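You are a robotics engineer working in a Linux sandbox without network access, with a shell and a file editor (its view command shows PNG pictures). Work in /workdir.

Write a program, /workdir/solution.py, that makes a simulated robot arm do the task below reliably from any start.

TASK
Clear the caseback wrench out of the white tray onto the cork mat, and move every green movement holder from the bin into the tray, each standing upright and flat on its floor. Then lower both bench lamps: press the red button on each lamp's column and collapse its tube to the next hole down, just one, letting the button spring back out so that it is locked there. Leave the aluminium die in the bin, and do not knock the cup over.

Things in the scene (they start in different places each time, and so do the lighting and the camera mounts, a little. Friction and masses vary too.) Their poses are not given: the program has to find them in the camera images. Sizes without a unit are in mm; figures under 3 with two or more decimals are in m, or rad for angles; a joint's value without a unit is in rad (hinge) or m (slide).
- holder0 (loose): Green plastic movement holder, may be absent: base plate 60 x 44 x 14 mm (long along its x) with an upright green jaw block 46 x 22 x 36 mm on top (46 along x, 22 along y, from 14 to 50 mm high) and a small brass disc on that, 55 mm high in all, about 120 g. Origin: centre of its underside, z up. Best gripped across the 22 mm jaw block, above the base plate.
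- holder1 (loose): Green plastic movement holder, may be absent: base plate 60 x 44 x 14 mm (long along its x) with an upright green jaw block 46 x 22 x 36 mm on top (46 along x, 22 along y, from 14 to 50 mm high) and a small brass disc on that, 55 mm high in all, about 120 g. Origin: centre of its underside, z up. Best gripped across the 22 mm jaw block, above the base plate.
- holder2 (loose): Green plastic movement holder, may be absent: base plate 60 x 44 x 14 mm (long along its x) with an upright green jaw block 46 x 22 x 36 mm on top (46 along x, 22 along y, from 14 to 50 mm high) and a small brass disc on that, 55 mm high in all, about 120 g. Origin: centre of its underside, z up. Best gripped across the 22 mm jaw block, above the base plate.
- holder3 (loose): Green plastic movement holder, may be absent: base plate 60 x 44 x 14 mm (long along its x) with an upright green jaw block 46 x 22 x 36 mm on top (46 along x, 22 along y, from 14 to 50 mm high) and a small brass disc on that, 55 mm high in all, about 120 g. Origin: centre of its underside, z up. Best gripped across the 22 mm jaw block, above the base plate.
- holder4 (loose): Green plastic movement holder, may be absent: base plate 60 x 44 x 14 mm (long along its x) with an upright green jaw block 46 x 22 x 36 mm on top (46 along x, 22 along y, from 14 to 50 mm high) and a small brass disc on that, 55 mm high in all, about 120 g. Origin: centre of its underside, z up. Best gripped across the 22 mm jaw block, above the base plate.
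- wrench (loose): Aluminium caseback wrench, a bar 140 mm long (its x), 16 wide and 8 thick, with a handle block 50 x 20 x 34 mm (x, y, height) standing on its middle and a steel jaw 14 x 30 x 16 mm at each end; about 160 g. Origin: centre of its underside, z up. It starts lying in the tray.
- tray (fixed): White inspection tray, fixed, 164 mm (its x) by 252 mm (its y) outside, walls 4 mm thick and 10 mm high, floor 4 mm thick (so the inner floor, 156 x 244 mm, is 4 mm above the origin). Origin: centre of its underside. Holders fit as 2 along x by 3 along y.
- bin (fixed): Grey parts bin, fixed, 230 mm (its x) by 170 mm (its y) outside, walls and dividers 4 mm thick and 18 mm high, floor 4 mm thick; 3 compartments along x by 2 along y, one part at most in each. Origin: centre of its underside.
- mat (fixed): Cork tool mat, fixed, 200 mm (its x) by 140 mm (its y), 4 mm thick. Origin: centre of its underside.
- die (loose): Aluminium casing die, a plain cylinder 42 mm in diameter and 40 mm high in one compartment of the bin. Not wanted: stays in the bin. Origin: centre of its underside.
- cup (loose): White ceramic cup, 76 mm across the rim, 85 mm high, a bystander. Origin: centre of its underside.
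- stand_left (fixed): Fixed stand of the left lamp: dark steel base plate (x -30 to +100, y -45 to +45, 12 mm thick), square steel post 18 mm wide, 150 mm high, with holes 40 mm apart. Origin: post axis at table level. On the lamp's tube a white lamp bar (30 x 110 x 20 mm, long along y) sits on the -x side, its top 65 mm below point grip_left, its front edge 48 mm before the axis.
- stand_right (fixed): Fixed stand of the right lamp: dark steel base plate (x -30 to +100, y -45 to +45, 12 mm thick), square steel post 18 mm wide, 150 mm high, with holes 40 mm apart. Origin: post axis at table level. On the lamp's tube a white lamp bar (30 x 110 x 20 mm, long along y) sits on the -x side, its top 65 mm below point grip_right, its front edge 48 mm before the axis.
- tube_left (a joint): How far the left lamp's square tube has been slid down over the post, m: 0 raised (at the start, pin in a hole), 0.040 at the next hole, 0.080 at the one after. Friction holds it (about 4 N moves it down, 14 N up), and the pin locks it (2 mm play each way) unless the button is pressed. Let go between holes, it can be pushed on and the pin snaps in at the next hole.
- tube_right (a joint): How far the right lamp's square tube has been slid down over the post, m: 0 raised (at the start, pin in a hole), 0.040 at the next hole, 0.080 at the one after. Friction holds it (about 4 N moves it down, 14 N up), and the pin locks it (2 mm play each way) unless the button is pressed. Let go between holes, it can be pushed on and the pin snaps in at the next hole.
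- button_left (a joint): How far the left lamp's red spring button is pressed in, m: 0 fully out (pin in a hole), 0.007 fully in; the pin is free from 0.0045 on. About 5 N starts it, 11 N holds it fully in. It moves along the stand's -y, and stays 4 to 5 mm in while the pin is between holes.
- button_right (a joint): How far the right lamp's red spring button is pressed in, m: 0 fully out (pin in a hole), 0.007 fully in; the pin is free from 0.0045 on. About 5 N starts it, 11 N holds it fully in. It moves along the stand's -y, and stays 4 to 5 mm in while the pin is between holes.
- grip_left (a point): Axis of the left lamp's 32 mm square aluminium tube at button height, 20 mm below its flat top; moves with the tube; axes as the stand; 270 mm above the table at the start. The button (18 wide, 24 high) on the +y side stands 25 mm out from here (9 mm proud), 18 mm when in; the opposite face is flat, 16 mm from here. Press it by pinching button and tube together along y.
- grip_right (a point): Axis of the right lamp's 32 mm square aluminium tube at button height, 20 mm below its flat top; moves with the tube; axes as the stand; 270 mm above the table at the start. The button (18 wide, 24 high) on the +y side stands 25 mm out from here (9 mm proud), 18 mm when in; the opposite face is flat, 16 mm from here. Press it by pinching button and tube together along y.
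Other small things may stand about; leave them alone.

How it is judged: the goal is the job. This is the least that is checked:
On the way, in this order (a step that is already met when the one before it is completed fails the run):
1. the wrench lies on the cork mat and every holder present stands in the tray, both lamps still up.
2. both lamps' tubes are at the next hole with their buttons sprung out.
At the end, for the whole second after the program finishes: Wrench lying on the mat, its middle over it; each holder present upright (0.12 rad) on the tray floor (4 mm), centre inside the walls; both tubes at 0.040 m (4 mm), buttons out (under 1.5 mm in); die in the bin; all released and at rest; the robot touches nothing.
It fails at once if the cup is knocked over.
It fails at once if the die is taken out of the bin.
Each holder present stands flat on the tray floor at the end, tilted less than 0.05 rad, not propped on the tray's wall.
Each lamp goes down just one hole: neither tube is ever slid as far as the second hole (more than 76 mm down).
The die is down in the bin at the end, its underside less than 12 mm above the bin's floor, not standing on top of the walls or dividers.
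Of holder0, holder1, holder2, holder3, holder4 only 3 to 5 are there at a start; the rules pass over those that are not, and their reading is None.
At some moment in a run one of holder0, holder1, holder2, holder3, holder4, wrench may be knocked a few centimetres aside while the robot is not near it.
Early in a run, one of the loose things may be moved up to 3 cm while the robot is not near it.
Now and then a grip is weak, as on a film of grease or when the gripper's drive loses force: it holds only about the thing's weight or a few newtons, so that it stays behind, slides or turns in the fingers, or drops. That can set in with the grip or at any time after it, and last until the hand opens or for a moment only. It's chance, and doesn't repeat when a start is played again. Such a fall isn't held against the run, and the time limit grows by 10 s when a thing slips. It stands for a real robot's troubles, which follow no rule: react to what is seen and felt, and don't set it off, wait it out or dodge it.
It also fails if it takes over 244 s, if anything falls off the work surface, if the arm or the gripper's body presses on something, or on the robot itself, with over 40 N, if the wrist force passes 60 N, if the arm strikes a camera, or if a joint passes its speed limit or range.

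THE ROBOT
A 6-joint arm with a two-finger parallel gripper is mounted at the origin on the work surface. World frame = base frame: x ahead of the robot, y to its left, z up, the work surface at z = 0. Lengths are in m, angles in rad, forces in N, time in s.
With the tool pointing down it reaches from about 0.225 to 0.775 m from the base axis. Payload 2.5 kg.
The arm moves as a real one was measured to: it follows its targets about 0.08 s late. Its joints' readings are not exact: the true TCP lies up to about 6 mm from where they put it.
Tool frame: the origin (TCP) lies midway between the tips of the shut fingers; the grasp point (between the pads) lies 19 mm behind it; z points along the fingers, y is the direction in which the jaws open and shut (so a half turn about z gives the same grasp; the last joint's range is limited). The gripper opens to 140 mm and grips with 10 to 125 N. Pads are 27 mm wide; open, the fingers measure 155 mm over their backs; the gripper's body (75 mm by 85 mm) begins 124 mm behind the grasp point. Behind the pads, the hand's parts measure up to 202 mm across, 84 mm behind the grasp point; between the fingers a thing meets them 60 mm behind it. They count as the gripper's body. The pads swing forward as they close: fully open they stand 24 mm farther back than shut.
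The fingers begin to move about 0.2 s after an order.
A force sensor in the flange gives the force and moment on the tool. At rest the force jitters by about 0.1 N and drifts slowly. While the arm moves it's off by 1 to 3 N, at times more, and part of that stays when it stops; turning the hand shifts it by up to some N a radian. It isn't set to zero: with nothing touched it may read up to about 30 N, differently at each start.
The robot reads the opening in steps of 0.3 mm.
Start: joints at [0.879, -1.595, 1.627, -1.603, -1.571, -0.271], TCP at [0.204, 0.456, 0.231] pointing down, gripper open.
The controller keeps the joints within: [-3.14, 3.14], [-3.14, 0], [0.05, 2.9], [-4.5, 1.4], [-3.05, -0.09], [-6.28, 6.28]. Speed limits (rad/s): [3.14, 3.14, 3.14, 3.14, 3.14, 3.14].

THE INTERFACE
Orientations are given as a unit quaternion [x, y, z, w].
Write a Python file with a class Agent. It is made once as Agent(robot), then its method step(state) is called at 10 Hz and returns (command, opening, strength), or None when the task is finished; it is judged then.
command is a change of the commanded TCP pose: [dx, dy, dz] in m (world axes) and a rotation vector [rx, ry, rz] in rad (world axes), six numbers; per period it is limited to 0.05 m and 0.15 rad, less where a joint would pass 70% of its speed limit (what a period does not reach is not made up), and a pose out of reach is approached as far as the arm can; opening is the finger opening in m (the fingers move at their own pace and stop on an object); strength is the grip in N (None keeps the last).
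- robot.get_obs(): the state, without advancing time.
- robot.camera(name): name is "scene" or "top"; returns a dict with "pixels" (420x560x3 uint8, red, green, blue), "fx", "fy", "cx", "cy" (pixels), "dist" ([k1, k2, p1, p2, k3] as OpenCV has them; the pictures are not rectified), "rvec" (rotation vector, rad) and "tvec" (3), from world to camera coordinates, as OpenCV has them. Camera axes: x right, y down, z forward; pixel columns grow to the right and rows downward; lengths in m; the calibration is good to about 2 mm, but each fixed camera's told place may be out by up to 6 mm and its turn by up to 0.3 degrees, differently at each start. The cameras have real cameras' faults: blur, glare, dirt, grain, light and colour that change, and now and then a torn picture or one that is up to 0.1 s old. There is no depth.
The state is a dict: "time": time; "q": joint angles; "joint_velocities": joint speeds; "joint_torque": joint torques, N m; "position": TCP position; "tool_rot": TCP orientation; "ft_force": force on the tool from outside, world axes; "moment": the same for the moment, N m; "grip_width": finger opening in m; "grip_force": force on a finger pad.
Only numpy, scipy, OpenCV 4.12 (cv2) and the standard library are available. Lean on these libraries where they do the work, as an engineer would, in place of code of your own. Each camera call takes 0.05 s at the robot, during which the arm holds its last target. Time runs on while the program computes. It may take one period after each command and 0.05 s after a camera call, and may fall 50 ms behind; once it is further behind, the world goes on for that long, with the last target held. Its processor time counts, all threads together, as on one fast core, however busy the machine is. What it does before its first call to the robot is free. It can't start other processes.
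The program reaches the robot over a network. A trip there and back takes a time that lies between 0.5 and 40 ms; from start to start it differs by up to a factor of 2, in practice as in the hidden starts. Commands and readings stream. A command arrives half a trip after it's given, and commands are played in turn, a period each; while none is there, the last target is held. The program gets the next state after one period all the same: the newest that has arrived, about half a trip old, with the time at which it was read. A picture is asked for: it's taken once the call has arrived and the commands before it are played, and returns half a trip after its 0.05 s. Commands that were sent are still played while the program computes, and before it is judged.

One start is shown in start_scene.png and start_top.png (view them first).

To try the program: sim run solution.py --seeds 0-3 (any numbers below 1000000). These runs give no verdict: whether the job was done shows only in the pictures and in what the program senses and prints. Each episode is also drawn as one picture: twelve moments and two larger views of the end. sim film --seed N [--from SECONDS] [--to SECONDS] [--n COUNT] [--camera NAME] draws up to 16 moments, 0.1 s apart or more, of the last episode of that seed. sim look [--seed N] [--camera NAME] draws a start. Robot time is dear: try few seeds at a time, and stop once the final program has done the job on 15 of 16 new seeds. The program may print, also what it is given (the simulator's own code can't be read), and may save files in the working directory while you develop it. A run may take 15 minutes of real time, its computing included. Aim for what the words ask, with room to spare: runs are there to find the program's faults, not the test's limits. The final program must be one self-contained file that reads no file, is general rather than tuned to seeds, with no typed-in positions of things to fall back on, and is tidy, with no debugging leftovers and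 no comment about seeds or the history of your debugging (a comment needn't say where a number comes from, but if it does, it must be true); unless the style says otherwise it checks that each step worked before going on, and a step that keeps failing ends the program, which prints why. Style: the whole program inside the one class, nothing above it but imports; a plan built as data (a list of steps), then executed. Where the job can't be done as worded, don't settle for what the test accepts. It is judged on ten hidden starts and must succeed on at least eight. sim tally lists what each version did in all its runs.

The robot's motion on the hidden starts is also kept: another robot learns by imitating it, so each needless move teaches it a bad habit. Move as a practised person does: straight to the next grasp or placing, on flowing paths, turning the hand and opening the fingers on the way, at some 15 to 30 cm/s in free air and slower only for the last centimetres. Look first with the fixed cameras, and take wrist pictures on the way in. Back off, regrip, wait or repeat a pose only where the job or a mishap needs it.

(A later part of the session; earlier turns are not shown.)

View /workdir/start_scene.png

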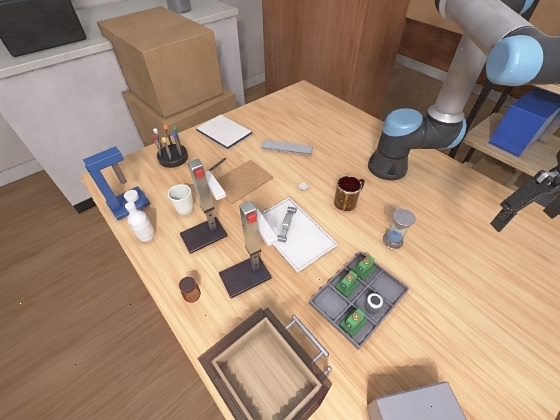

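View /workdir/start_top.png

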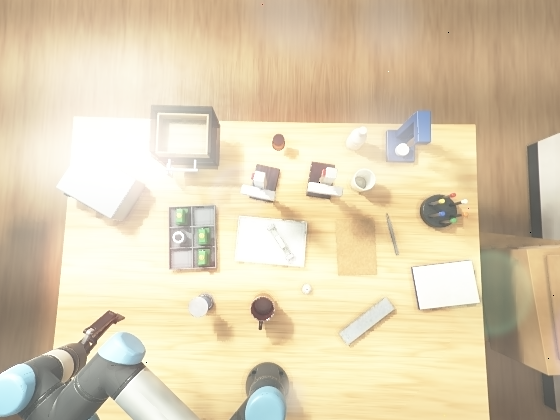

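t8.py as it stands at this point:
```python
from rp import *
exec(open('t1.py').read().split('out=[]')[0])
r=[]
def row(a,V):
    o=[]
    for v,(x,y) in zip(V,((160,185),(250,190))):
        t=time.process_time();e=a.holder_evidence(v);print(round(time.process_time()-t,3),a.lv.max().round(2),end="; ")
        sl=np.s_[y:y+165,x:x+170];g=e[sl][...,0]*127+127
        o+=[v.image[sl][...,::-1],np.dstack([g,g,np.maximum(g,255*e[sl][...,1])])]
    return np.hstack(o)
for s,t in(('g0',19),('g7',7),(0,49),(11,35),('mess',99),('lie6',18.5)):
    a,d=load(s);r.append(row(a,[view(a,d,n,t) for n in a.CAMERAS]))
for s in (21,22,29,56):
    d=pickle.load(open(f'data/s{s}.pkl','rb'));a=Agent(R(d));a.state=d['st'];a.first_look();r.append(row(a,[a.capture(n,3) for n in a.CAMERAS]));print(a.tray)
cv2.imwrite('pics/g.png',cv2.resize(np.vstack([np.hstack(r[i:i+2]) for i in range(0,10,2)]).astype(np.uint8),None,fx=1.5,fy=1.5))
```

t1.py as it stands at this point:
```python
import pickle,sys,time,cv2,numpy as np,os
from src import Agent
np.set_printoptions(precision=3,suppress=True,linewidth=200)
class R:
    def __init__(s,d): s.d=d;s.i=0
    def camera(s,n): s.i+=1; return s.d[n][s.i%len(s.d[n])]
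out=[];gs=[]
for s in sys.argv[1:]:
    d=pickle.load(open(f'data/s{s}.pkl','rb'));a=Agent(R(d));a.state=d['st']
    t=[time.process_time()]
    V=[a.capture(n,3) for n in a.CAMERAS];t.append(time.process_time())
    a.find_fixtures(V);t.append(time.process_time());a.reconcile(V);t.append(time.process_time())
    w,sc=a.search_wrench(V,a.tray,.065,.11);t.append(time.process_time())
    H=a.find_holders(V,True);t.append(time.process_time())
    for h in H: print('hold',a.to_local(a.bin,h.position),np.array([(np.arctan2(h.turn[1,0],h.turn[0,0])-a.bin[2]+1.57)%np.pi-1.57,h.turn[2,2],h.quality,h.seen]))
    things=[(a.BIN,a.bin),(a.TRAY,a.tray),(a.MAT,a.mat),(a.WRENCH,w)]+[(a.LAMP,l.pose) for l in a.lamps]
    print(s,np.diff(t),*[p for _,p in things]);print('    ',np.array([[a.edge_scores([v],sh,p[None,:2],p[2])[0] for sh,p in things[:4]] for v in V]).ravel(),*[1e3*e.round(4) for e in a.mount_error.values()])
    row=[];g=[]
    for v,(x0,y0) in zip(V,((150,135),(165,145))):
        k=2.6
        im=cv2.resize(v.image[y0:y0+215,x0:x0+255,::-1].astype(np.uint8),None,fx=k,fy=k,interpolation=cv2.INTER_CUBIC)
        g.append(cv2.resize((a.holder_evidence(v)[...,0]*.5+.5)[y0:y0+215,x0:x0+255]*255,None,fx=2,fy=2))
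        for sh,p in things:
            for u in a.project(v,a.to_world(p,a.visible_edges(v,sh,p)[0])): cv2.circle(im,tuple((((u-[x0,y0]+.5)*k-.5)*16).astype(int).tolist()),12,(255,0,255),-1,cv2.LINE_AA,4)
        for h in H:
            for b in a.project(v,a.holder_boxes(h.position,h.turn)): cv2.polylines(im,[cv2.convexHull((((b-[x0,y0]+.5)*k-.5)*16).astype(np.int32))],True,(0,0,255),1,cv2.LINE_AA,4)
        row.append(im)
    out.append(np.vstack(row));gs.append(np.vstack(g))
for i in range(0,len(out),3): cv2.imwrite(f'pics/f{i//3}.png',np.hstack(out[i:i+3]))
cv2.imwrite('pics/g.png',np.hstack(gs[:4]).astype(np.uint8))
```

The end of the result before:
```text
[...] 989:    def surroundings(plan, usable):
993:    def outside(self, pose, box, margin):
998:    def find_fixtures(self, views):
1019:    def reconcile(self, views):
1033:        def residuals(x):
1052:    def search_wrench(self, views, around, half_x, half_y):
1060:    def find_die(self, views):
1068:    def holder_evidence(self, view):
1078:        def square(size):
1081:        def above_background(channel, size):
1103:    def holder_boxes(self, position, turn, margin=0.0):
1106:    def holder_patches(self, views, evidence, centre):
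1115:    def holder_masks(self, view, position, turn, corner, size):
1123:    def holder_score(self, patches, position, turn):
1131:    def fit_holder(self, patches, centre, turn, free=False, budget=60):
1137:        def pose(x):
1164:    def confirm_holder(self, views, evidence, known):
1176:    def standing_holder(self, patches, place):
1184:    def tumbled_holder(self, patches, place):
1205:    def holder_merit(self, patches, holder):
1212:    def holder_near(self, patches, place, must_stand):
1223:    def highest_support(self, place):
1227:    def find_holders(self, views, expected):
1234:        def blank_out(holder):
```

```bash
cd /workdir && mv data/g111505.pkl data/s2000.pkl; sed -n 1,60p src.py; sed -n 120,142p src.py; sed -n 388,406p src.py; sed -n 833,1050p src.py; cat t1.py | head -30
python3 -c "
import pickle,cv2,numpy as np
d=pickle.load(open('data/s2000.pkl','rb'))
cv2.imwrite('pics/g.png',cv2.resize(np.hstack([d['top'][0]['pixels'],d['scene'][0]['pixels']])[...,::-1],None,fx=1.5,fy=1.5))"
```

View /workdir/pics/g.png

```text
import itertools
from types import SimpleNamespace

import cv2
import numpy as np
from scipy import interpolate, optimize, signal
from scipy.spatial import ConvexHull, distance
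from scipy.spatial.transform import Rotation, Slerp


class Agent:
    """Moves the wrench to the mat and the holders to the tray, then lowers both lamps one hole.

    Things are found by fitting box models to both fixed cameras. A flat pose is (x, y, yaw).
    Every step of the plan is a generator that yields one robot command per period.
    """

    # Shapes, as boxes (x0, x1, y0, y1, z0, z1) in the thing's own frame.
    HOLDER = np.array([[-30, 30, -22, 22, 0, 14], [-23, 23, -11, 11, 14, 50]]) / 1e3
    WRENCH = np.array([[-56, 56, -8, 8, 4, 12], [-25, 25, -10, 10, 4, 42],
                       [-70, -56, -15, 15, 4, 20], [56, 70, -15, 15, 4, 20]]) / 1e3
    TRAY = np.array([[-82, 82, -126, 126, 0, 10]]) / 1e3
    BIN = np.array([[-115, 115, -85, 85, 0, 18]]) / 1e3
    MAT = np.array([[-100, 100, -70, 70, 0, 4]]) / 1e3
    LAMP = np.array([[-30, 100, -45, 45, 0, 12], [-9, 9, -9, 9, 12, 110],
                     [-16, 16, -16, 16, 110, 290], [-48, -18, -55, 55, 185, 205],
                     [-9, 9, 16, 25, 258, 282]]) / 1e3
    CORNERS = np.array(list(itertools.product((0, 1), (2, 3), (4, 5))))
    DIE = np.array([[-21, 21, -21, 21, 4, 44]]) / 1e3
    DISC = np.array([[9.5 * np.cos(a), 9.5 * np.sin(a), z] for a in np.arange(8) * np.pi / 4 for z in (50, 55)]) / 1e3
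    TRAY_WALLS = np.array([[x - 2, x + 2, -126, 126, 0, 12] for x in (-80, 80)]
                          + [[-82, 82, y - 2, y + 2, 0, 12] for y in (-124, 124)]) / 1e3
    BIN_WALLS = np.array([[x - 2, x + 2, -85, 85, 0, 20] for x in (-113, -38, 38, 113)]
                         + [[-115, 115, y - 2, y + 2, 0, 20] for y in (-83, 0, 83)]) / 1e3

    # What sets a thing off from the wooden bench: weights on log red, log green and log blue.
    DARK = (-1, 0, 0.5)
    PALE = (-0.9, 0, 1)
    CAMERAS = ("top", "scene")
    FLOOR = 0.004
    REACH = (0.225, 0.775)
    LEAST_WRIST_REACH = 0.3
    CELL = 0.004
    SKEW = 0.6  # the most that a fixed thing's x axis is taken to be turned from the robot's
    HOLDER_MIDDLE = 0.022
    LEAST_BRASS = 0.08  # with less brass in view where its disc should be, a holder may not be upright
    BUTTON_HEIGHT, TUBE_TOP = 0.27, 0.29
    HOLE_PITCH = 0.04
    LAMP_OPENING = 0.075

    PERIOD = 0.1
    CRUISE, CREEP, WARY_CREEP = 0.28, 0.045, 0.025
    ACCELERATION, TURN_RATE = 0.9, 1.3
    GRIP, PINCH = 15.0, 17.0
    CLUTTER_HEIGHT = 0.15  # allowed for away from the bin, the tray and the mat
    DOWN = np.diag([1.0, -1.0, -1.0])
    UP = np.array([0.0, 0.0, 1.0])
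    TRIES = 6

    def __init__(self, robot):
        print(f"Done: wrench on the mat, {self.holder_count} holders in the tray, both lamps locked one hole down.")

    def clear_wrench(self):
        """Moves the wrench onto the mat, unless it is there."""
        for attempt in itertools.count():
            if self.wrench_on_mat():
                return
            self.require(attempt < self.TRIES, "the wrench could not be brought onto the mat")
            self.wary = attempt > 0
            tip = np.r_[self.wrench[:2], 0.016]
            trouble = yield from self.pick(tip, self.hand_down(self.wrench[2]), 0.07, (0.012, 0.045),
                                           self.wrench_has_moved)
            if not trouble:
                trouble = yield from self.put(np.r_[self.mat[:2], tip[2]], self.hand_down(self.mat[2]), 0.08)
                self.wrench = np.r_[(self.position - self.offset)[:2], self.mat[2]]
            if not trouble:
                self.survey()
                continue
            self.report(f"wrench {trouble}")
            if trouble != "moved":
                yield from self.step_aside()
                self.relocate_wrench()

    # ------------------------------------------------------------------ what is where

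    def first_look(self):
        self.lamps, self.holders = [], []
        views = [self.capture(name, 3) for name in self.CAMERAS]
        self.find_fixtures(views)
        self.reconcile(views)
        corners = [self.to_world(pose, shape[0, self.CORNERS])[:, :2] for pose, shape in self.fixtures()]
        self.work_area = ConvexHull(np.concatenate(corners)).equations
        for lamp in self.lamps:
            lamp.pattern = self.tube_pattern(views[1], lamp, 0)
        self.die = self.find_die(views)
        self.wrench, score = self.search_wrench(views, self.tray, 0.04, 0.105)
        self.require(score > 0.1, "cannot find the wrench")
        self.wrench_contrast = self.refine(views[1:], self.WRENCH, self.wrench, (0.002,))[1]
        self.holders = self.find_holders(views, 0)
        self.holder_count = len(self.holders)
        self.require(self.holders, "cannot find any holder")

        return canvas

    def plan_view(self, view, picture, height):
        """A picture resampled on the bench grid at some height."""
        return cv2.remap(picture, self.project(view, self.bench + [0, 0, height]), None, cv2.INTER_LINEAR)

    # ------------------------------------------------------------------ fitting edges

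    @staticmethod
    def edge_field(view):
        """Edge direction (cos 2a, sin 2a) per pixel, its length saturating with contrast."""
        if view.edges is None:
            mix = np.array([[0.33, 0.34, 0.33], [0.7, 0, -0.7], [-0.5, 1, -0.5]], np.float32)
            image = cv2.GaussianBlur(cv2.transform(view.image, mix), (0, 0), 0.5)
            gx, gy = cv2.Scharr(image, -1, 1, 0, scale=1 / 32), cv2.Scharr(image, -1, 0, 1, scale=1 / 32)
            xx, yy, xy = (cv2.transform(p, np.ones((1, 3))) for p in (gx * gx, gy * gy, gx * gy))
            power = xx + yy
            scale = 0.6 * power + 0.9 * cv2.blur(power, (5, 5)) + 2 * np.median(power[::4, ::4]) + 1
            view.edges = cv2.merge([(xx - yy) / scale, 2 * xy / scale])
        return view.edges

    def edge_points(self, shape):
        """Points along a shape's edges, and the edges' directions there."""
        key = shape.tobytes()
        if key not in self.edge_cache:
            points, directions = [], []
            for box in shape[:, self.CORNERS]:
                for a, b in itertools.combinations(box, 2):
                    if np.count_nonzero(a != b) == 1:
                        length = np.linalg.norm(b - a)
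                        count = max(1, round(length / 0.007))
                        points += [a + (b - a) * (i + 0.5) / count for i in range(count)]
                        directions += [(b - a) / length] * count
            self.edge_cache[key] = np.array(points), np.array(directions)
        return self.edge_cache[key]

    def visible_edges(self, view, shape, pose):
        """The edge points that the shape does not hide itself, and the field expected at them."""
        points, directions = self.edge_points(shape)
        rays = (self.to_local(pose, view.eye) - points)[:, None] + 1e-9
        a = (shape[:, 0::2] + 1e-4 - points[:, None]) / rays
        b = (shape[:, 1::2] - 1e-4 - points[:, None]) / rays
        hidden = (np.maximum(np.minimum(a, b).max(2), 0) < np.maximum(a, b).min(2)).any(1)
        points, directions = points[~hidden], directions[~hidden]
        along = np.diff(self.project(view, self.to_world(pose, [points, points + 0.01 * directions])), axis=0)[0]
        angle = 2 * np.arctan2(along[:, 1], along[:, 0])
        return points, -np.stack([np.cos(angle), np.sin(angle)], -1)

    def edge_scores(self, views, shape, places, yaw):
        """How well the shape's edges match the pictures at each of many places."""
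        total, weight = 0, 0
        for view in views:
            points, expected = self.visible_edges(view, shape, [*places.mean(0), yaw])
            rays = ((points @ self.spin(yaw).T - view.eye) @ view.matrix.T).astype(np.float32)
            shifts = (places @ view.matrix[:, :2].T).astype(np.float32)
            u, v, depth = (shifts[:, i, None] + rays[:, i] for i in range(3))
            u, v = u / depth, v / depth
            field = cv2.remap(self.edge_field(view), u, v, cv2.INTER_LINEAR)
            clear = cv2.remap(view.clear, u, v, cv2.INTER_NEAREST)
            total += ((field[..., 0] * expected[:, 0] + field[..., 1] * expected[:, 1]) * clear).sum(1)
            weight += 0.7 * clear.sum(1) + 0.3 * len(points)
        return total / weight

    def best_pose(self, views, shape, places, yaws):
        scores = np.array([self.edge_scores(views, shape, places, yaw) for yaw in yaws])
        i, j = np.unravel_index(scores.argmax(), scores.shape)
        return np.array([*places[j], yaws[i]]), scores[i, j]

    def refine(self, views, shape, pose, steps=(0.003, 0.0015, 0.0007)):
        """The best pose near a given one, and its score."""
        grid = self.lattice(np.arange(-2, 3), np.arange(-2, 3)).reshape(-1, 2)
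        lever = np.abs(shape[:, :4]).max()
        for step in steps:
            pose, score = self.best_pose(views, shape, pose[:2] + step * grid,
                                         pose[2] + step / lever * np.arange(-2, 3))
        return pose, score

    # ------------------------------------------------------------------ finding the fixed things

    def rectangles(self, views, box, colour, count, allowed):
        """Rough poses of rectangles of a box's size, all four sides of which stand out in a colour.

        The colour is given as weights on the logarithms of red, green and blue.
        """
        slopes = 0
        for view in views:
            picture = cv2.transform(np.log(self.plan_view(view, view.image, box[5]) + 20), np.array([colour]))
            slope = cv2.merge(np.gradient(cv2.GaussianBlur(picture, (0, 0), 1.2)))
            size = np.hypot(slope[..., 0], slope[..., 1])
            gain = self.plan_view(view, view.clear, box[5]) * allowed / (size + 2 * np.median(size[allowed]) + 1e-3)
            slopes += slope * gain[..., None]
        length, width = round((box[1] - box[0]) / self.CELL), round((box[3] - box[2]) / self.CELL)
        rows, columns = allowed.shape
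        found = []
        for yaw in np.arange(-self.SKEW, self.SKEW, 3 / max(length, width)):
            height, breadth = (np.abs(self.spin(yaw)[:2, :2]) @ [rows, columns]).astype(int)
            warp = cv2.getRotationMatrix2D((columns / 2, rows / 2), -np.degrees(yaw), 1)
            warp[:, 2] += (breadth - columns) / 2, (height - rows) / 2
            along, across = (cv2.warpAffine(part, warp, (breadth, height), flags=cv2.INTER_NEAREST)
                             for part in cv2.split(cv2.transform(slopes, self.spin(-yaw)[:2, :2])))
            along, across = cv2.blur(along, (width, 1), anchor=(0, 0)), cv2.blur(across, (1, length), anchor=(0, 0))
            near, far = along[:-length, :-width], -along[length:, :-width]
            right, left = across[:-length, :-width], -across[:-length, width:]
            scores = near + far + right + left + 3 * np.minimum(np.minimum(near, far), np.minimum(right, left))
            for _ in range(count):
                _, score, _, peak = cv2.minMaxLoc(scores)
                cv2.circle(scores, peak, 8, 0, -1)
                column, row = cv2.invertAffineTransform(warp) @ [peak[0] + width / 2, peak[1] + length / 2, 1]
                if 0 <= row < rows and 0 <= column < columns and allowed[int(row), int(column)]:
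                    found.append((score, np.r_[self.bench[0, 0, :2] + self.CELL * np.array([row, column]), yaw]))
        best = []
        for score, pose in sorted(found, key=lambda f: -f[0]):
            if len(best) < count and all(np.linalg.norm(pose[:2] - p[:2]) > 0.03 for p, _ in best):
                best.append((pose, score))
        return best

    def find_box(self, views, name, shape, colour, free):
        """Finds the bin or the tray on the free bench, and marks its cells as taken."""
        found = self.rectangles(views, shape[0], colour, 1, free)
        self.require(found and found[0][1] > 3, f"cannot find the {name}")
        pose, _ = self.refine(views, shape, found[0][0], (0.003, 0.003, 0.002, 0.001))
        free &= self.outside(pose, shape[0], 0.008)
        return pose

    def find_mat(self, views, free):
        """Cork is redder and darker than the bench, and has neither grain nor sharp edges in it."""
        cork, sightings = 0, 0
        for view in views:
            red, green, blue = cv2.split(cv2.blur(np.log(self.plan_view(view, view.image, self.FLOOR) + 20), (3, 3)))
            field = self.plan_view(view, cv2.blur(self.edge_field(view), (7, 7)), self.FLOOR)
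            usable = free & (self.plan_view(view, cv2.erode(view.clear, np.ones((5, 5))), self.FLOOR) > 0)
            plain = ((red - blue > 0.6 * self.surroundings(red - blue, usable))
                     & (green > self.surroundings(green, usable) - 0.5)
                     & (cv2.morphologyEx(green, cv2.MORPH_GRADIENT, np.ones((5, 5))) < 0.3))
            sightings += usable
            for cue in (red - green, -green - blue, -np.hypot(field[..., 0], field[..., 1])):
                cue = cue - self.surroundings(cue, usable & plain)
                spread = 2 * np.median(np.abs(cue[usable & plain])) + 1e-3
                cork += usable * np.where(plain, np.clip(cue / spread, -0.7, 1.2), -0.3)
        cork = np.float32(cork / np.maximum(sightings, 1))
        beside_tray = free & ~self.outside(self.tray, self.TRAY[0], 0.3)
        grid = self.lattice(np.arange(-36, 37) * self.CELL, np.arange(-36, 37) * self.CELL, [0])[:, :, 0]
        found = []
        for yaw in np.arange(-self.SKEW, self.SKEW, 0.1):
            beyond = (np.abs(grid @ self.spin(yaw))[..., :2] - self.MAT[0, [1, 3]]).max(-1)
            inside, ring = beyond < 0, (beyond > 0) & (beyond < 0.024)
            kernel = np.float32(inside / inside.sum() - 0.8 * ring / ring.sum())
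            scores = signal.fftconvolve(cork, kernel, "same") * beside_tray
            row, column = np.unravel_index(scores.argmax(), scores.shape)
            found.append((scores[row, column], np.r_[self.bench[row, column, :2], yaw]))
        found = sorted(found, key=lambda f: -f[0])[:4]
        self.require(found[0][0] > 0.4, "cannot find the mat")
        fits = [(score, *self.refine(views, self.MAT, pose, (0.003, 0.002))) for score, pose in found]
        return max(fits, key=lambda f: f[0] + f[2])[1]

    @staticmethod
    def surroundings(plan, usable):
        """The mean of a plan view's usable cells over a wide neighbourhood."""
        return cv2.blur(plan * usable, (75, 75)) / (cv2.blur(np.float32(usable), (75, 75)) + 1e-6)

    def outside(self, pose, box, margin):
        """Cells of the bench grid that lie beyond a box's footprint."""
        local = self.to_local(pose, self.bench)[..., :2]
        return ((local < box[[0, 2]] - margin) | (local > box[[1, 3]] + margin)).any(-1)

    def find_fixtures(self, views):
        """Finds the bin, the lamps, the tray and the mat."""
        radius = np.linalg.norm(self.bench, axis=-1)
        free = (radius > self.REACH[0]) & (radius < self.REACH[1] + 0.1)
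        self.bin = self.find_box(views, "bin", self.BIN, self.DARK, free)
        fits = []
        for plate, _ in self.rectangles(views, self.LAMP[0], self.DARK, 5, free):
            post = np.r_[self.to_world(plate, [-0.035, 0, 0])[:2], plate[2]]
            fits.append(self.refine(views, self.LAMP, post, (0.005, 0.003, 0.0015)))
        fits.sort(key=lambda f: -f[1])
        fits = fits[:1] + [f for f in fits if np.linalg.norm((f[0] - fits[0][0])[:2]) > 0.08][:1]
        self.require(len(fits) == 2 and fits[1][1] > 0.12, "cannot find both lamps")
        self.lamps = [SimpleNamespace(pose=pose, drop=0.0) for pose, _ in sorted(fits, key=lambda f: f[0][1])]
        for view in views:
            view.clear = self.clear_mask(view)
        free &= radius < self.REACH[1]
        for lamp in self.lamps:
            free &= self.outside(lamp.pose, self.LAMP[0], 0.008)
        self.tray = self.find_box(views, "tray", self.TRAY, self.PALE, free)
        self.mat = self.find_mat(views, free)

    def reconcile(self, views):
        """Adjusts the camera mounts and the fixtures' poses together until both cameras agree."""
        shapes = [self.BIN, self.TRAY, self.LAMP, self.LAMP]
        poses = [self.bin, self.tray] + [lamp.pose for lamp in self.lamps]
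        marks = [shape[::2, self.CORNERS[1::2]][:2].reshape(-1, 3) for shape in shapes]
        seen = []
        for view in views:
            whole = SimpleNamespace(**{**vars(view), "clear": np.ones_like(view.clear)})
            for shape, pose, points in zip(shapes, poses, marks):
                own, _ = self.refine([whole if shape is self.LAMP else view], shape, pose)
                seen.append(self.project(view, self.to_world(own, points)))
        seen = np.concatenate(seen)
        spread = np.repeat([0.003, 0.0026], 3)

        def residuals(x):
            points = np.concatenate([self.to_world(p, m) for p, m in zip(x[12:].reshape(-1, 3), marks)])
            pixels = []
            for view, error in zip(views, x[:12].reshape(2, 6)):
                self.mount(view, error)
                rays = (points - view.eye) @ view.matrix.T
                pixels.append(rays[:, :2] / rays[:, 2:])
            return np.r_[(np.concatenate(pixels) - seen).ravel() / 0.8, (x[:12].reshape(2, 6) / spread).ravel()]

        x = optimize.least_squares(residuals, np.r_[np.zeros(12), np.ravel(poses)], loss="soft_l1",
                                   x_scale=0.01, max_nfev=10).x
        self.bin, self.tray, self.lamps[0].pose, self.lamps[1].pose = x[12:].reshape(-1, 3)
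        for view, error in zip(views, x[:12].reshape(2, 6)):
            self.mount_error[view.name] = error
            self.mount(view, error)
            view.clear = self.clear_mask(view)

    # ------------------------------------------------------------------ finding the loose things
import pickle,sys,time,cv2,numpy as np,os
from src import Agent
np.set_printoptions(precision=3,suppress=True,linewidth=200)
class R:
    def __init__(s,d): s.d=d;s.i=0
    def camera(s,n): s.i+=1; return s.d[n][s.i%len(s.d[n])]
out=[];gs=[]
for s in sys.argv[1:]:
    d=pickle.load(open(f'data/s{s}.pkl','rb'));a=Agent(R(d));a.state=d['st']
    t=[time.process_time()]
    V=[a.capture(n,3) for n in a.CAMERAS];t.append(time.process_time())
    a.find_fixtures(V);t.append(time.process_time());a.reconcile(V);t.append(time.process_time())
    w,sc=a.search_wrench(V,a.tray,.065,.11);t.append(time.process_time())
    H=a.find_holders(V,True);t.append(time.process_time())
    for h in H: print('hold',a.to_local(a.bin,h.position),np.array([(np.arctan2(h.turn[1,0],h.turn[0,0])-a.bin[2]+1.57)%np.pi-1.57,h.turn[2,2],h.quality,h.seen]))
    things=[(a.BIN,a.bin),(a.TRAY,a.tray),(a.MAT,a.mat),(a.WRENCH,w)]+[(a.LAMP,l.pose) for l in a.lamps]
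    print(s,np.diff(t),*[p for _,p in things]);print('    ',np.array([[a.edge_scores([v],sh,p[None,:2],p[2])[0] for sh,p in things[:4]] for v in V]).ravel(),*[1e3*e.round(4) for e in a.mount_error.values()])
    row=[];g=[]
    for v,(x0,y0) in zip(V,((150,135),(165,145))):
        k=2.6
        im=cv2.resize(v.image[y0:y0+215,x0:x0+255,::-1].astype(np.uint8),None,fx=k,fy=k,interpolation=cv2.INTER_CUBIC)
        g.append(cv2.resize((a.holder_evidence(v)[...,0]*.5+.5)[y0:y0+215,x0:x0+255]*255,None,fx=2,fy=2))
        for sh,p in things:
            for u in a.project(v,a.to_world(p,a.visible_edges(v,sh,p)[0])): cv2.circle(im,tuple((((u-[x0,y0]+.5)*k-.5)*16).astype(int).tolist()),12,(255,0,255),-1,cv2.LINE_AA,4)
        for h in H:
            for b in a.project(v,a.holder_boxes(h.position,h.turn)): cv2.polylines(im,[cv2.convexHull((((b-[x0,y0]+.5)*k-.5)*16).astype(np.int32))],True,(0,0,255),1,cv2.LINE_AA,4)
        row.append(im)
    out.append(np.vstack(row));gs.append(np.vstack(g))
for i in range(0,len(out),3): cv2.imwrite(f'pics/f{i//3}.png',np.hstack(out[i:i+3]))
cv2.imwrite('pics/g.png',np.hstack(gs[:4]).astype(np.uint8))
```

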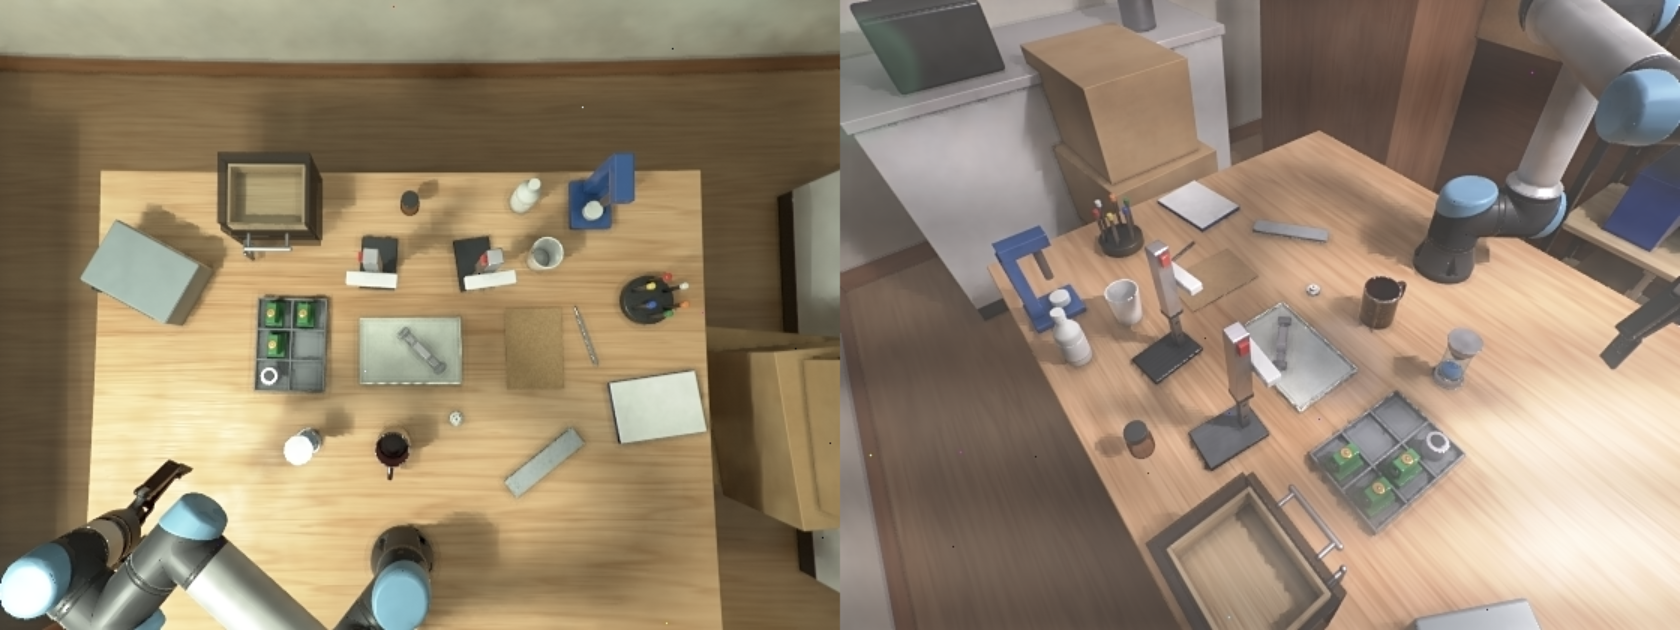

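```bash
cd /workdir && cat > t8.py <<'E'
exec(open('t1.py').read().split('out=[]')[0])
from multiprocessing import Pool
from scipy import signal
class A(Agent):
    def find_mat(self, views, free):
        cues, sightings = 0, 0
        for view in views:
            red, green, blue = cv2.split(cv2.blur(np.log(self.plan_view(view, view.image, self.FLOOR) + 20), (3, 3)))
            field = self.plan_view(view, cv2.blur(self.edge_field(view), (7, 7)), self.FLOOR)
            usable = free & (self.plan_view(view, cv2.erode(view.clear, np.ones((5, 5))), self.FLOOR) > 0)
            plain = ((red - blue > 0.6 * self.surroundings(red - blue, usable))
                     & (green > self.surroundings(green, usable) - 0.5)
                     & (cv2.morphologyEx(green, cv2.MORPH_GRADIENT, np.ones((5, 5))) < 0.3))
            sightings += usable;c=[]
            for cue in (red - green, -green - blue, -np.hypot(field[..., 0], field[..., 1]),red-blue):
                cue = cue - self.surroundings(cue, usable & plain)
                spread = 2 * np.median(np.abs(cue[usable & plain])) + 1e-3
                c.append(usable * np.where(plain, np.clip(cue / spread, -0.7, 1.2), -0.3))
            cues=cues+np.array(c)
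        cues = np.float32(cues / np.maximum(sightings, 1))
        beside_tray = free & ~self.outside(self.tray, self.TRAY[0], 0.3)
        grid = self.lattice(np.arange(-36, 37) * self.CELL, np.arange(-36, 37) * self.CELL, [0])[:, :, 0]
        S=[];yaws=np.arange(-self.SKEW, self.SKEW, 0.1)
        for yaw in yaws:
            beyond = (np.abs(grid @ self.spin(yaw))[..., :2] - self.MAT[0, [1, 3]]).max(-1)
            inside, ring = beyond < 0, (beyond > 0) & (beyond < 0.024)
            kernel = np.float32(inside / inside.sum() - 0.8 * ring / ring.sum())
            S.append([signal.fftconvolve(c, kernel, "same") * beside_tray for c in cues])
        S=np.array(S);T=S[:,:3].sum(1);out=[]
        for k in range(5):
            y,r,c=np.unravel_index(T.argmax(),T.shape)
            p=np.r_[self.bench[r,c,:2],yaws[y]];q,e=self.refine(views,self.MAT,p,(.004,.003,.002))
            out.append(np.r_[p,q,S[y,:,r,c],T[y,r,c],e]);T[:,max(0,r-15):r+15,max(0,c-15):c+15]=0
        self.out=np.array(out);self.cues=cues
        return Agent.find_mat(self,views,free)
def f(s):
    d=pickle.load(open(f'data/s{s}.pkl','rb'));a=A(R(d));a.state=d['st'];a.first_look()
    if s==2000: cv2.imwrite('pics/g.png',np.clip(np.hstack(a.cues[:,::-1,::-1])*100+110,0,255).astype(np.uint8));print(a.mat,a.tray,'\n',a.out)
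    return a.out
ss=[*range(72),1000,1007,2000]
o=Pool(4).map(f,ss)
for s,x in zip(ss,o): print(s,x[0,3:],'|',x[1:,-2].max().round(2),x[1:,-1].max().round(2))
E
OPENBLAS_NUM_THREADS=1 python3 t8.py
```

View /workdir/pics/g.png

```text
[0.232 0.319 0.26 ] [ 0.498 -0.018  0.004] 
 [[ 0.224  0.316  0.2    0.232  0.318  0.25   0.524  0.364  0.033  0.483  0.921  0.072]
 [ 0.536 -0.188 -0.1    0.524 -0.18  -0.     0.436  0.351  0.039  0.182  0.826  0.193]
 [ 0.484 -0.344 -0.2    0.484 -0.326 -0.06  -0.156  0.392  0.571  0.263  0.807  0.317]
 [ 0.504 -0.252  0.5    0.494 -0.234  0.34   0.104  0.474  0.207  0.149  0.785  0.064]
 [ 0.284  0.3   -0.1    0.297  0.29  -0.09   0.488  0.243  0.041  0.404  0.772  0.132]]
0 [ 0.504 -0.3   -0.15   0.195  1.036  0.627  0.039  1.857  0.467] | 1.01 0.28
1 [ 0.496 -0.32  -0.02   1.188  0.393  0.556  1.049  2.137  0.399] | 1.53 0.27
2 [ 0.49  -0.306 -0.1    1.217  1.248  0.624  0.887  3.089  0.385] | 1.8 0.35
3 [ 0.516 -0.33   0.02   1.331  1.534  0.675  1.025  3.541  0.601] | 1.72 0.3
4 [ 0.516 -0.312 -0.02   1.015  1.404  0.575  0.687  2.993  0.529] | 1.37 0.29
5 [ 0.468 -0.3   -0.08   1.236  0.736  0.572  1.178  2.544  0.308] | 1.4 0.17
6 [ 0.512 -0.326  0.13   0.624  1.299  0.766  0.925  2.689  0.492] | 1.36 0.26
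7 [ 0.516 -0.314 -0.08   0.652  1.23   0.826  0.174  2.709  0.499] | 1.58 0.29
8 [ 0.478 -0.316 -0.06   0.836  1.315  0.824  1.135  2.976  0.524] | 1.73 0.34
9 [ 0.475 -0.316 -0.13   0.313  0.425  0.715  0.721  1.453  0.287] | 1.02 0.32
10 [ 0.498 -0.296 -0.06   0.653  0.926  0.895  0.699  2.474  0.405] | 1.31 0.29
11 [ 0.474 -0.312 -0.     0.334  0.61   0.297  0.197  1.241  0.394] | 1.22 0.63
12 [ 0.514 -0.3    0.22   0.821  0.533  0.253  0.701  1.606  0.168] | 1.03 0.19
13 [ 0.524 -0.3    0.07   0.897  0.691  0.607  0.708  2.196  0.399] | 1.34 0.16
14 [ 0.492 -0.311 -0.12   1.244  0.357  0.537  1.252  2.138  0.284] | 1.1 0.3
15 [ 0.495 -0.293  0.12   1.269  0.883  0.456  1.004  2.608  0.421] | 1.4 0.21
16 [ 0.476 -0.308  0.08   0.916  0.926  0.496  0.224  2.338  0.265] | 1.3 0.17
17 [ 0.504 -0.324 -0.     1.287  0.849  0.656  1.118  2.792  0.365] | 1.33 0.23
18 [ 0.498 -0.322  0.06   1.161  0.823  0.633  0.814  2.617  0.407] | 1.31 0.22
19 [ 0.489 -0.295 -0.03  -0.065  1.182  0.766 -0.067  1.883  0.514] | 1.15 0.32
20 [ 0.51  -0.32  -0.06   1.327  0.834  0.622  0.803  2.783  0.436] | 1.52 0.23
21 [ 0.53  -0.308  0.04   0.584  0.474  0.594  0.608  1.653  0.359] | 1.03 0.14
22 [ 0.469 -0.313 -0.14   1.188  1.145  0.654  1.092  2.987  0.477] | 1.6 0.36
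23 [ 0.508 -0.316 -0.04   0.92   0.818  0.865  0.784  2.602  0.38 ] | 1.43 0.23
24 [ 0.516 -0.297 -0.02   1.278  1.139  0.779  0.818  3.196  0.425] | 1.72 0.34
25 [ 0.473 -0.322  0.12   1.115  1.277  0.473  0.978  2.865  0.658] | 1.59 0.38
26 [ 0.494 -0.318 -0.06   1.286  0.835  0.692  0.749  2.813  0.337] | 1.57 0.22
27 [ 0.496 -0.302 -0.1    0.69   0.124  0.824  0.424  1.639  0.358] | 1.07 0.45
28 [ 0.501 -0.299  0.13   1.262  1.394  0.913  1.201  3.569  0.499] | 1.56 0.27
29 [ 0.474 -0.32   0.06   1.14   1.027  0.564  1.095  2.731  0.47 ] | 1.55 0.25
30 [ 0.49  -0.316  0.03   1.346  0.827  0.49   0.783  2.663  0.388] | 1.41 0.35
31 [ 0.532 -0.319  0.14   1.167  0.382  0.487  0.605  2.036  0.304] | 1.2 0.31
32 [ 0.513 -0.312  0.01   1.106  0.758  0.771  1.089  2.635  0.32 ] | 1.5 0.26
33 [ 0.478 -0.312 -0.13   1.305  1.197  0.697  0.566  3.2    0.519] | 1.71 0.3
34 [ 0.503 -0.302  0.07   1.111  1.28   0.751  1.09   3.142  0.543] | 1.55 0.28
35 [ 0.516 -0.304 -0.13   1.309  0.326  0.633  1.209  2.268  0.448] | 1.2 0.36
36 [ 0.484 -0.328 -0.04   1.097  1.164  0.743  0.972  3.004  0.457] | 1.7 0.25
37 [ 0.484 -0.326  0.04   1.31   1.195  0.761  1.194  3.266  0.465] | 1.6 0.28
38 [ 0.498 -0.312 -0.14   0.788  0.868  0.454  0.438  2.11   0.388] | 1.29 0.23
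39 [ 0.528 -0.31   0.02   1.115  0.081  0.633  0.868  1.828  0.407] | 1.15 0.2
40 [ 0.499 -0.31  -0.15   1.43   1.149  0.795  1.252  3.374  0.386] | 1.58 0.21
41 [ 0.484 -0.306  0.1    1.014  1.236  0.737  0.774  2.987  0.487] | 1.7 0.27
42 [ 0.48  -0.319  0.14   1.48   1.125  0.694  0.713  3.299  0.593] | 1.81 0.31
43 [ 0.495 -0.312  0.12   0.373  1.119  0.738  0.216  2.23   0.556] | 1.55 0.3
44 [ 0.516 -0.31  -0.04   0.58   1.267  0.699 -0.024  2.545  0.624] | 1.74 0.35
45 [ 0.496 -0.312  0.1    1.016  0.773  0.648  0.888  2.437  0.314] | 1.6 0.17
46 [ 0.504 -0.308 -0.     1.128  1.296  0.89   0.87   3.315  0.523] | 1.64 0.33
47 [ 0.504 -0.322  0.08   1.19   1.195  0.868  0.753  3.253  0.438] | 1.77 0.23
48 [ 0.516 -0.324 -0.14   1.375  1.095  0.604  1.296  3.074  0.359] | 1.51 0.18
49 [ 0.5   -0.326  0.04   0.539  1.027  0.651  0.393  2.217  0.451] | 0.99 0.24
50 [ 0.488 -0.324 -0.02   1.421  1.005  0.85   1.101  3.276  0.406] | 1.62 0.25
51 [ 0.492 -0.312  0.08   1.313  0.748  0.742  1.092  2.803  0.417] | 1.43 0.2
52 [ 0.482 -0.303 -0.     1.18   1.089  0.722  1.05   2.991  0.44 ] | 1.62 0.33
53 [ 0.532 -0.31  -0.1    0.97  -0.273  0.651  0.863  1.349  0.342] | 0.9 0.18
54 [ 0.52  -0.302 -0.01   0.627  0.338  0.584  0.503  1.549  0.292] | 1.17 0.28
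55 [ 0.479 -0.312  0.04   1.232  0.113  0.415  1.151  1.761  0.311] | 1.04 0.27
56 [ 0.509 -0.327  0.01   0.906  1.249  0.49   0.828  2.645  0.525] | 1.34 0.26
57 [ 0.485 -0.316 -0.02   0.76   0.175  0.579  0.966  1.514  0.417] | 1.2 0.23
58 [ 0.504 -0.304 -0.07   1.396  1.406  0.425  0.714  3.228  0.629] | 1.53 0.44
59 [ 0.473 -0.307  0.03   1.185 -0.021  0.72   0.769  1.885  0.481] | 1.04 0.3
60 [ 0.498 -0.32  -0.16   1.274  1.319  0.743 -0.42   3.336  0.567] | 1.91 0.39
61 [ 0.486 -0.305 -0.     1.354  0.782  0.746  0.865  2.882  0.342] | 1.44 0.22
62 [ 0.508 -0.326 -0.15   0.964  0.99   0.753  1.155  2.707  0.426] | 1.38 0.22
63 [ 0.49  -0.311 -0.     0.59   1.162  0.844  0.32   2.596  0.42 ] | 1.28 0.24
64 [ 0.48  -0.324  0.02   1.379  1.216  0.513  1.244  3.108  0.494] | 1.46 0.35
65 [ 0.477 -0.322 -0.14   0.92   0.806  0.674  0.929  2.4    0.365] | 1.47 0.17
66 [ 0.492 -0.305 -0.     1.403  0.497  0.58   1.055  2.48   0.455] | 1.79 0.29
67 [ 0.477 -0.3   -0.14   1.315  1.385  0.679  1.074  3.379  0.604] | 1.68 0.36
68 [ 0.512 -0.318  0.08   1.075  1.063  0.824  1.094  2.962  0.392] | 1.49 0.21
69 [ 0.468 -0.31   0.05   1.084  1.076  0.371  0.945  2.531  0.346] | 1.49 0.19
70 [ 0.516 -0.318 -0.05   1.455  1.484  0.69   0.75   3.628  0.551] | 1.68 0.31
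71 [ 0.503 -0.325 -0.04   1.047  1.346  0.694  1.145  3.087  0.593] | 1.69 0.38
1000 [ 0.501 -0.305 -0.08   0.741  0.509  0.351  0.246  1.601  0.345] | 1.19 0.23
1007 [ 0.489 -0.332 -0.     0.172  1.254  0.548 -0.745  1.975  0.553] | 1.02 0.29
2000 [0.232 0.318 0.25  0.524 0.364 0.033 0.483 0.921 0.072] | 0.83 0.32
```

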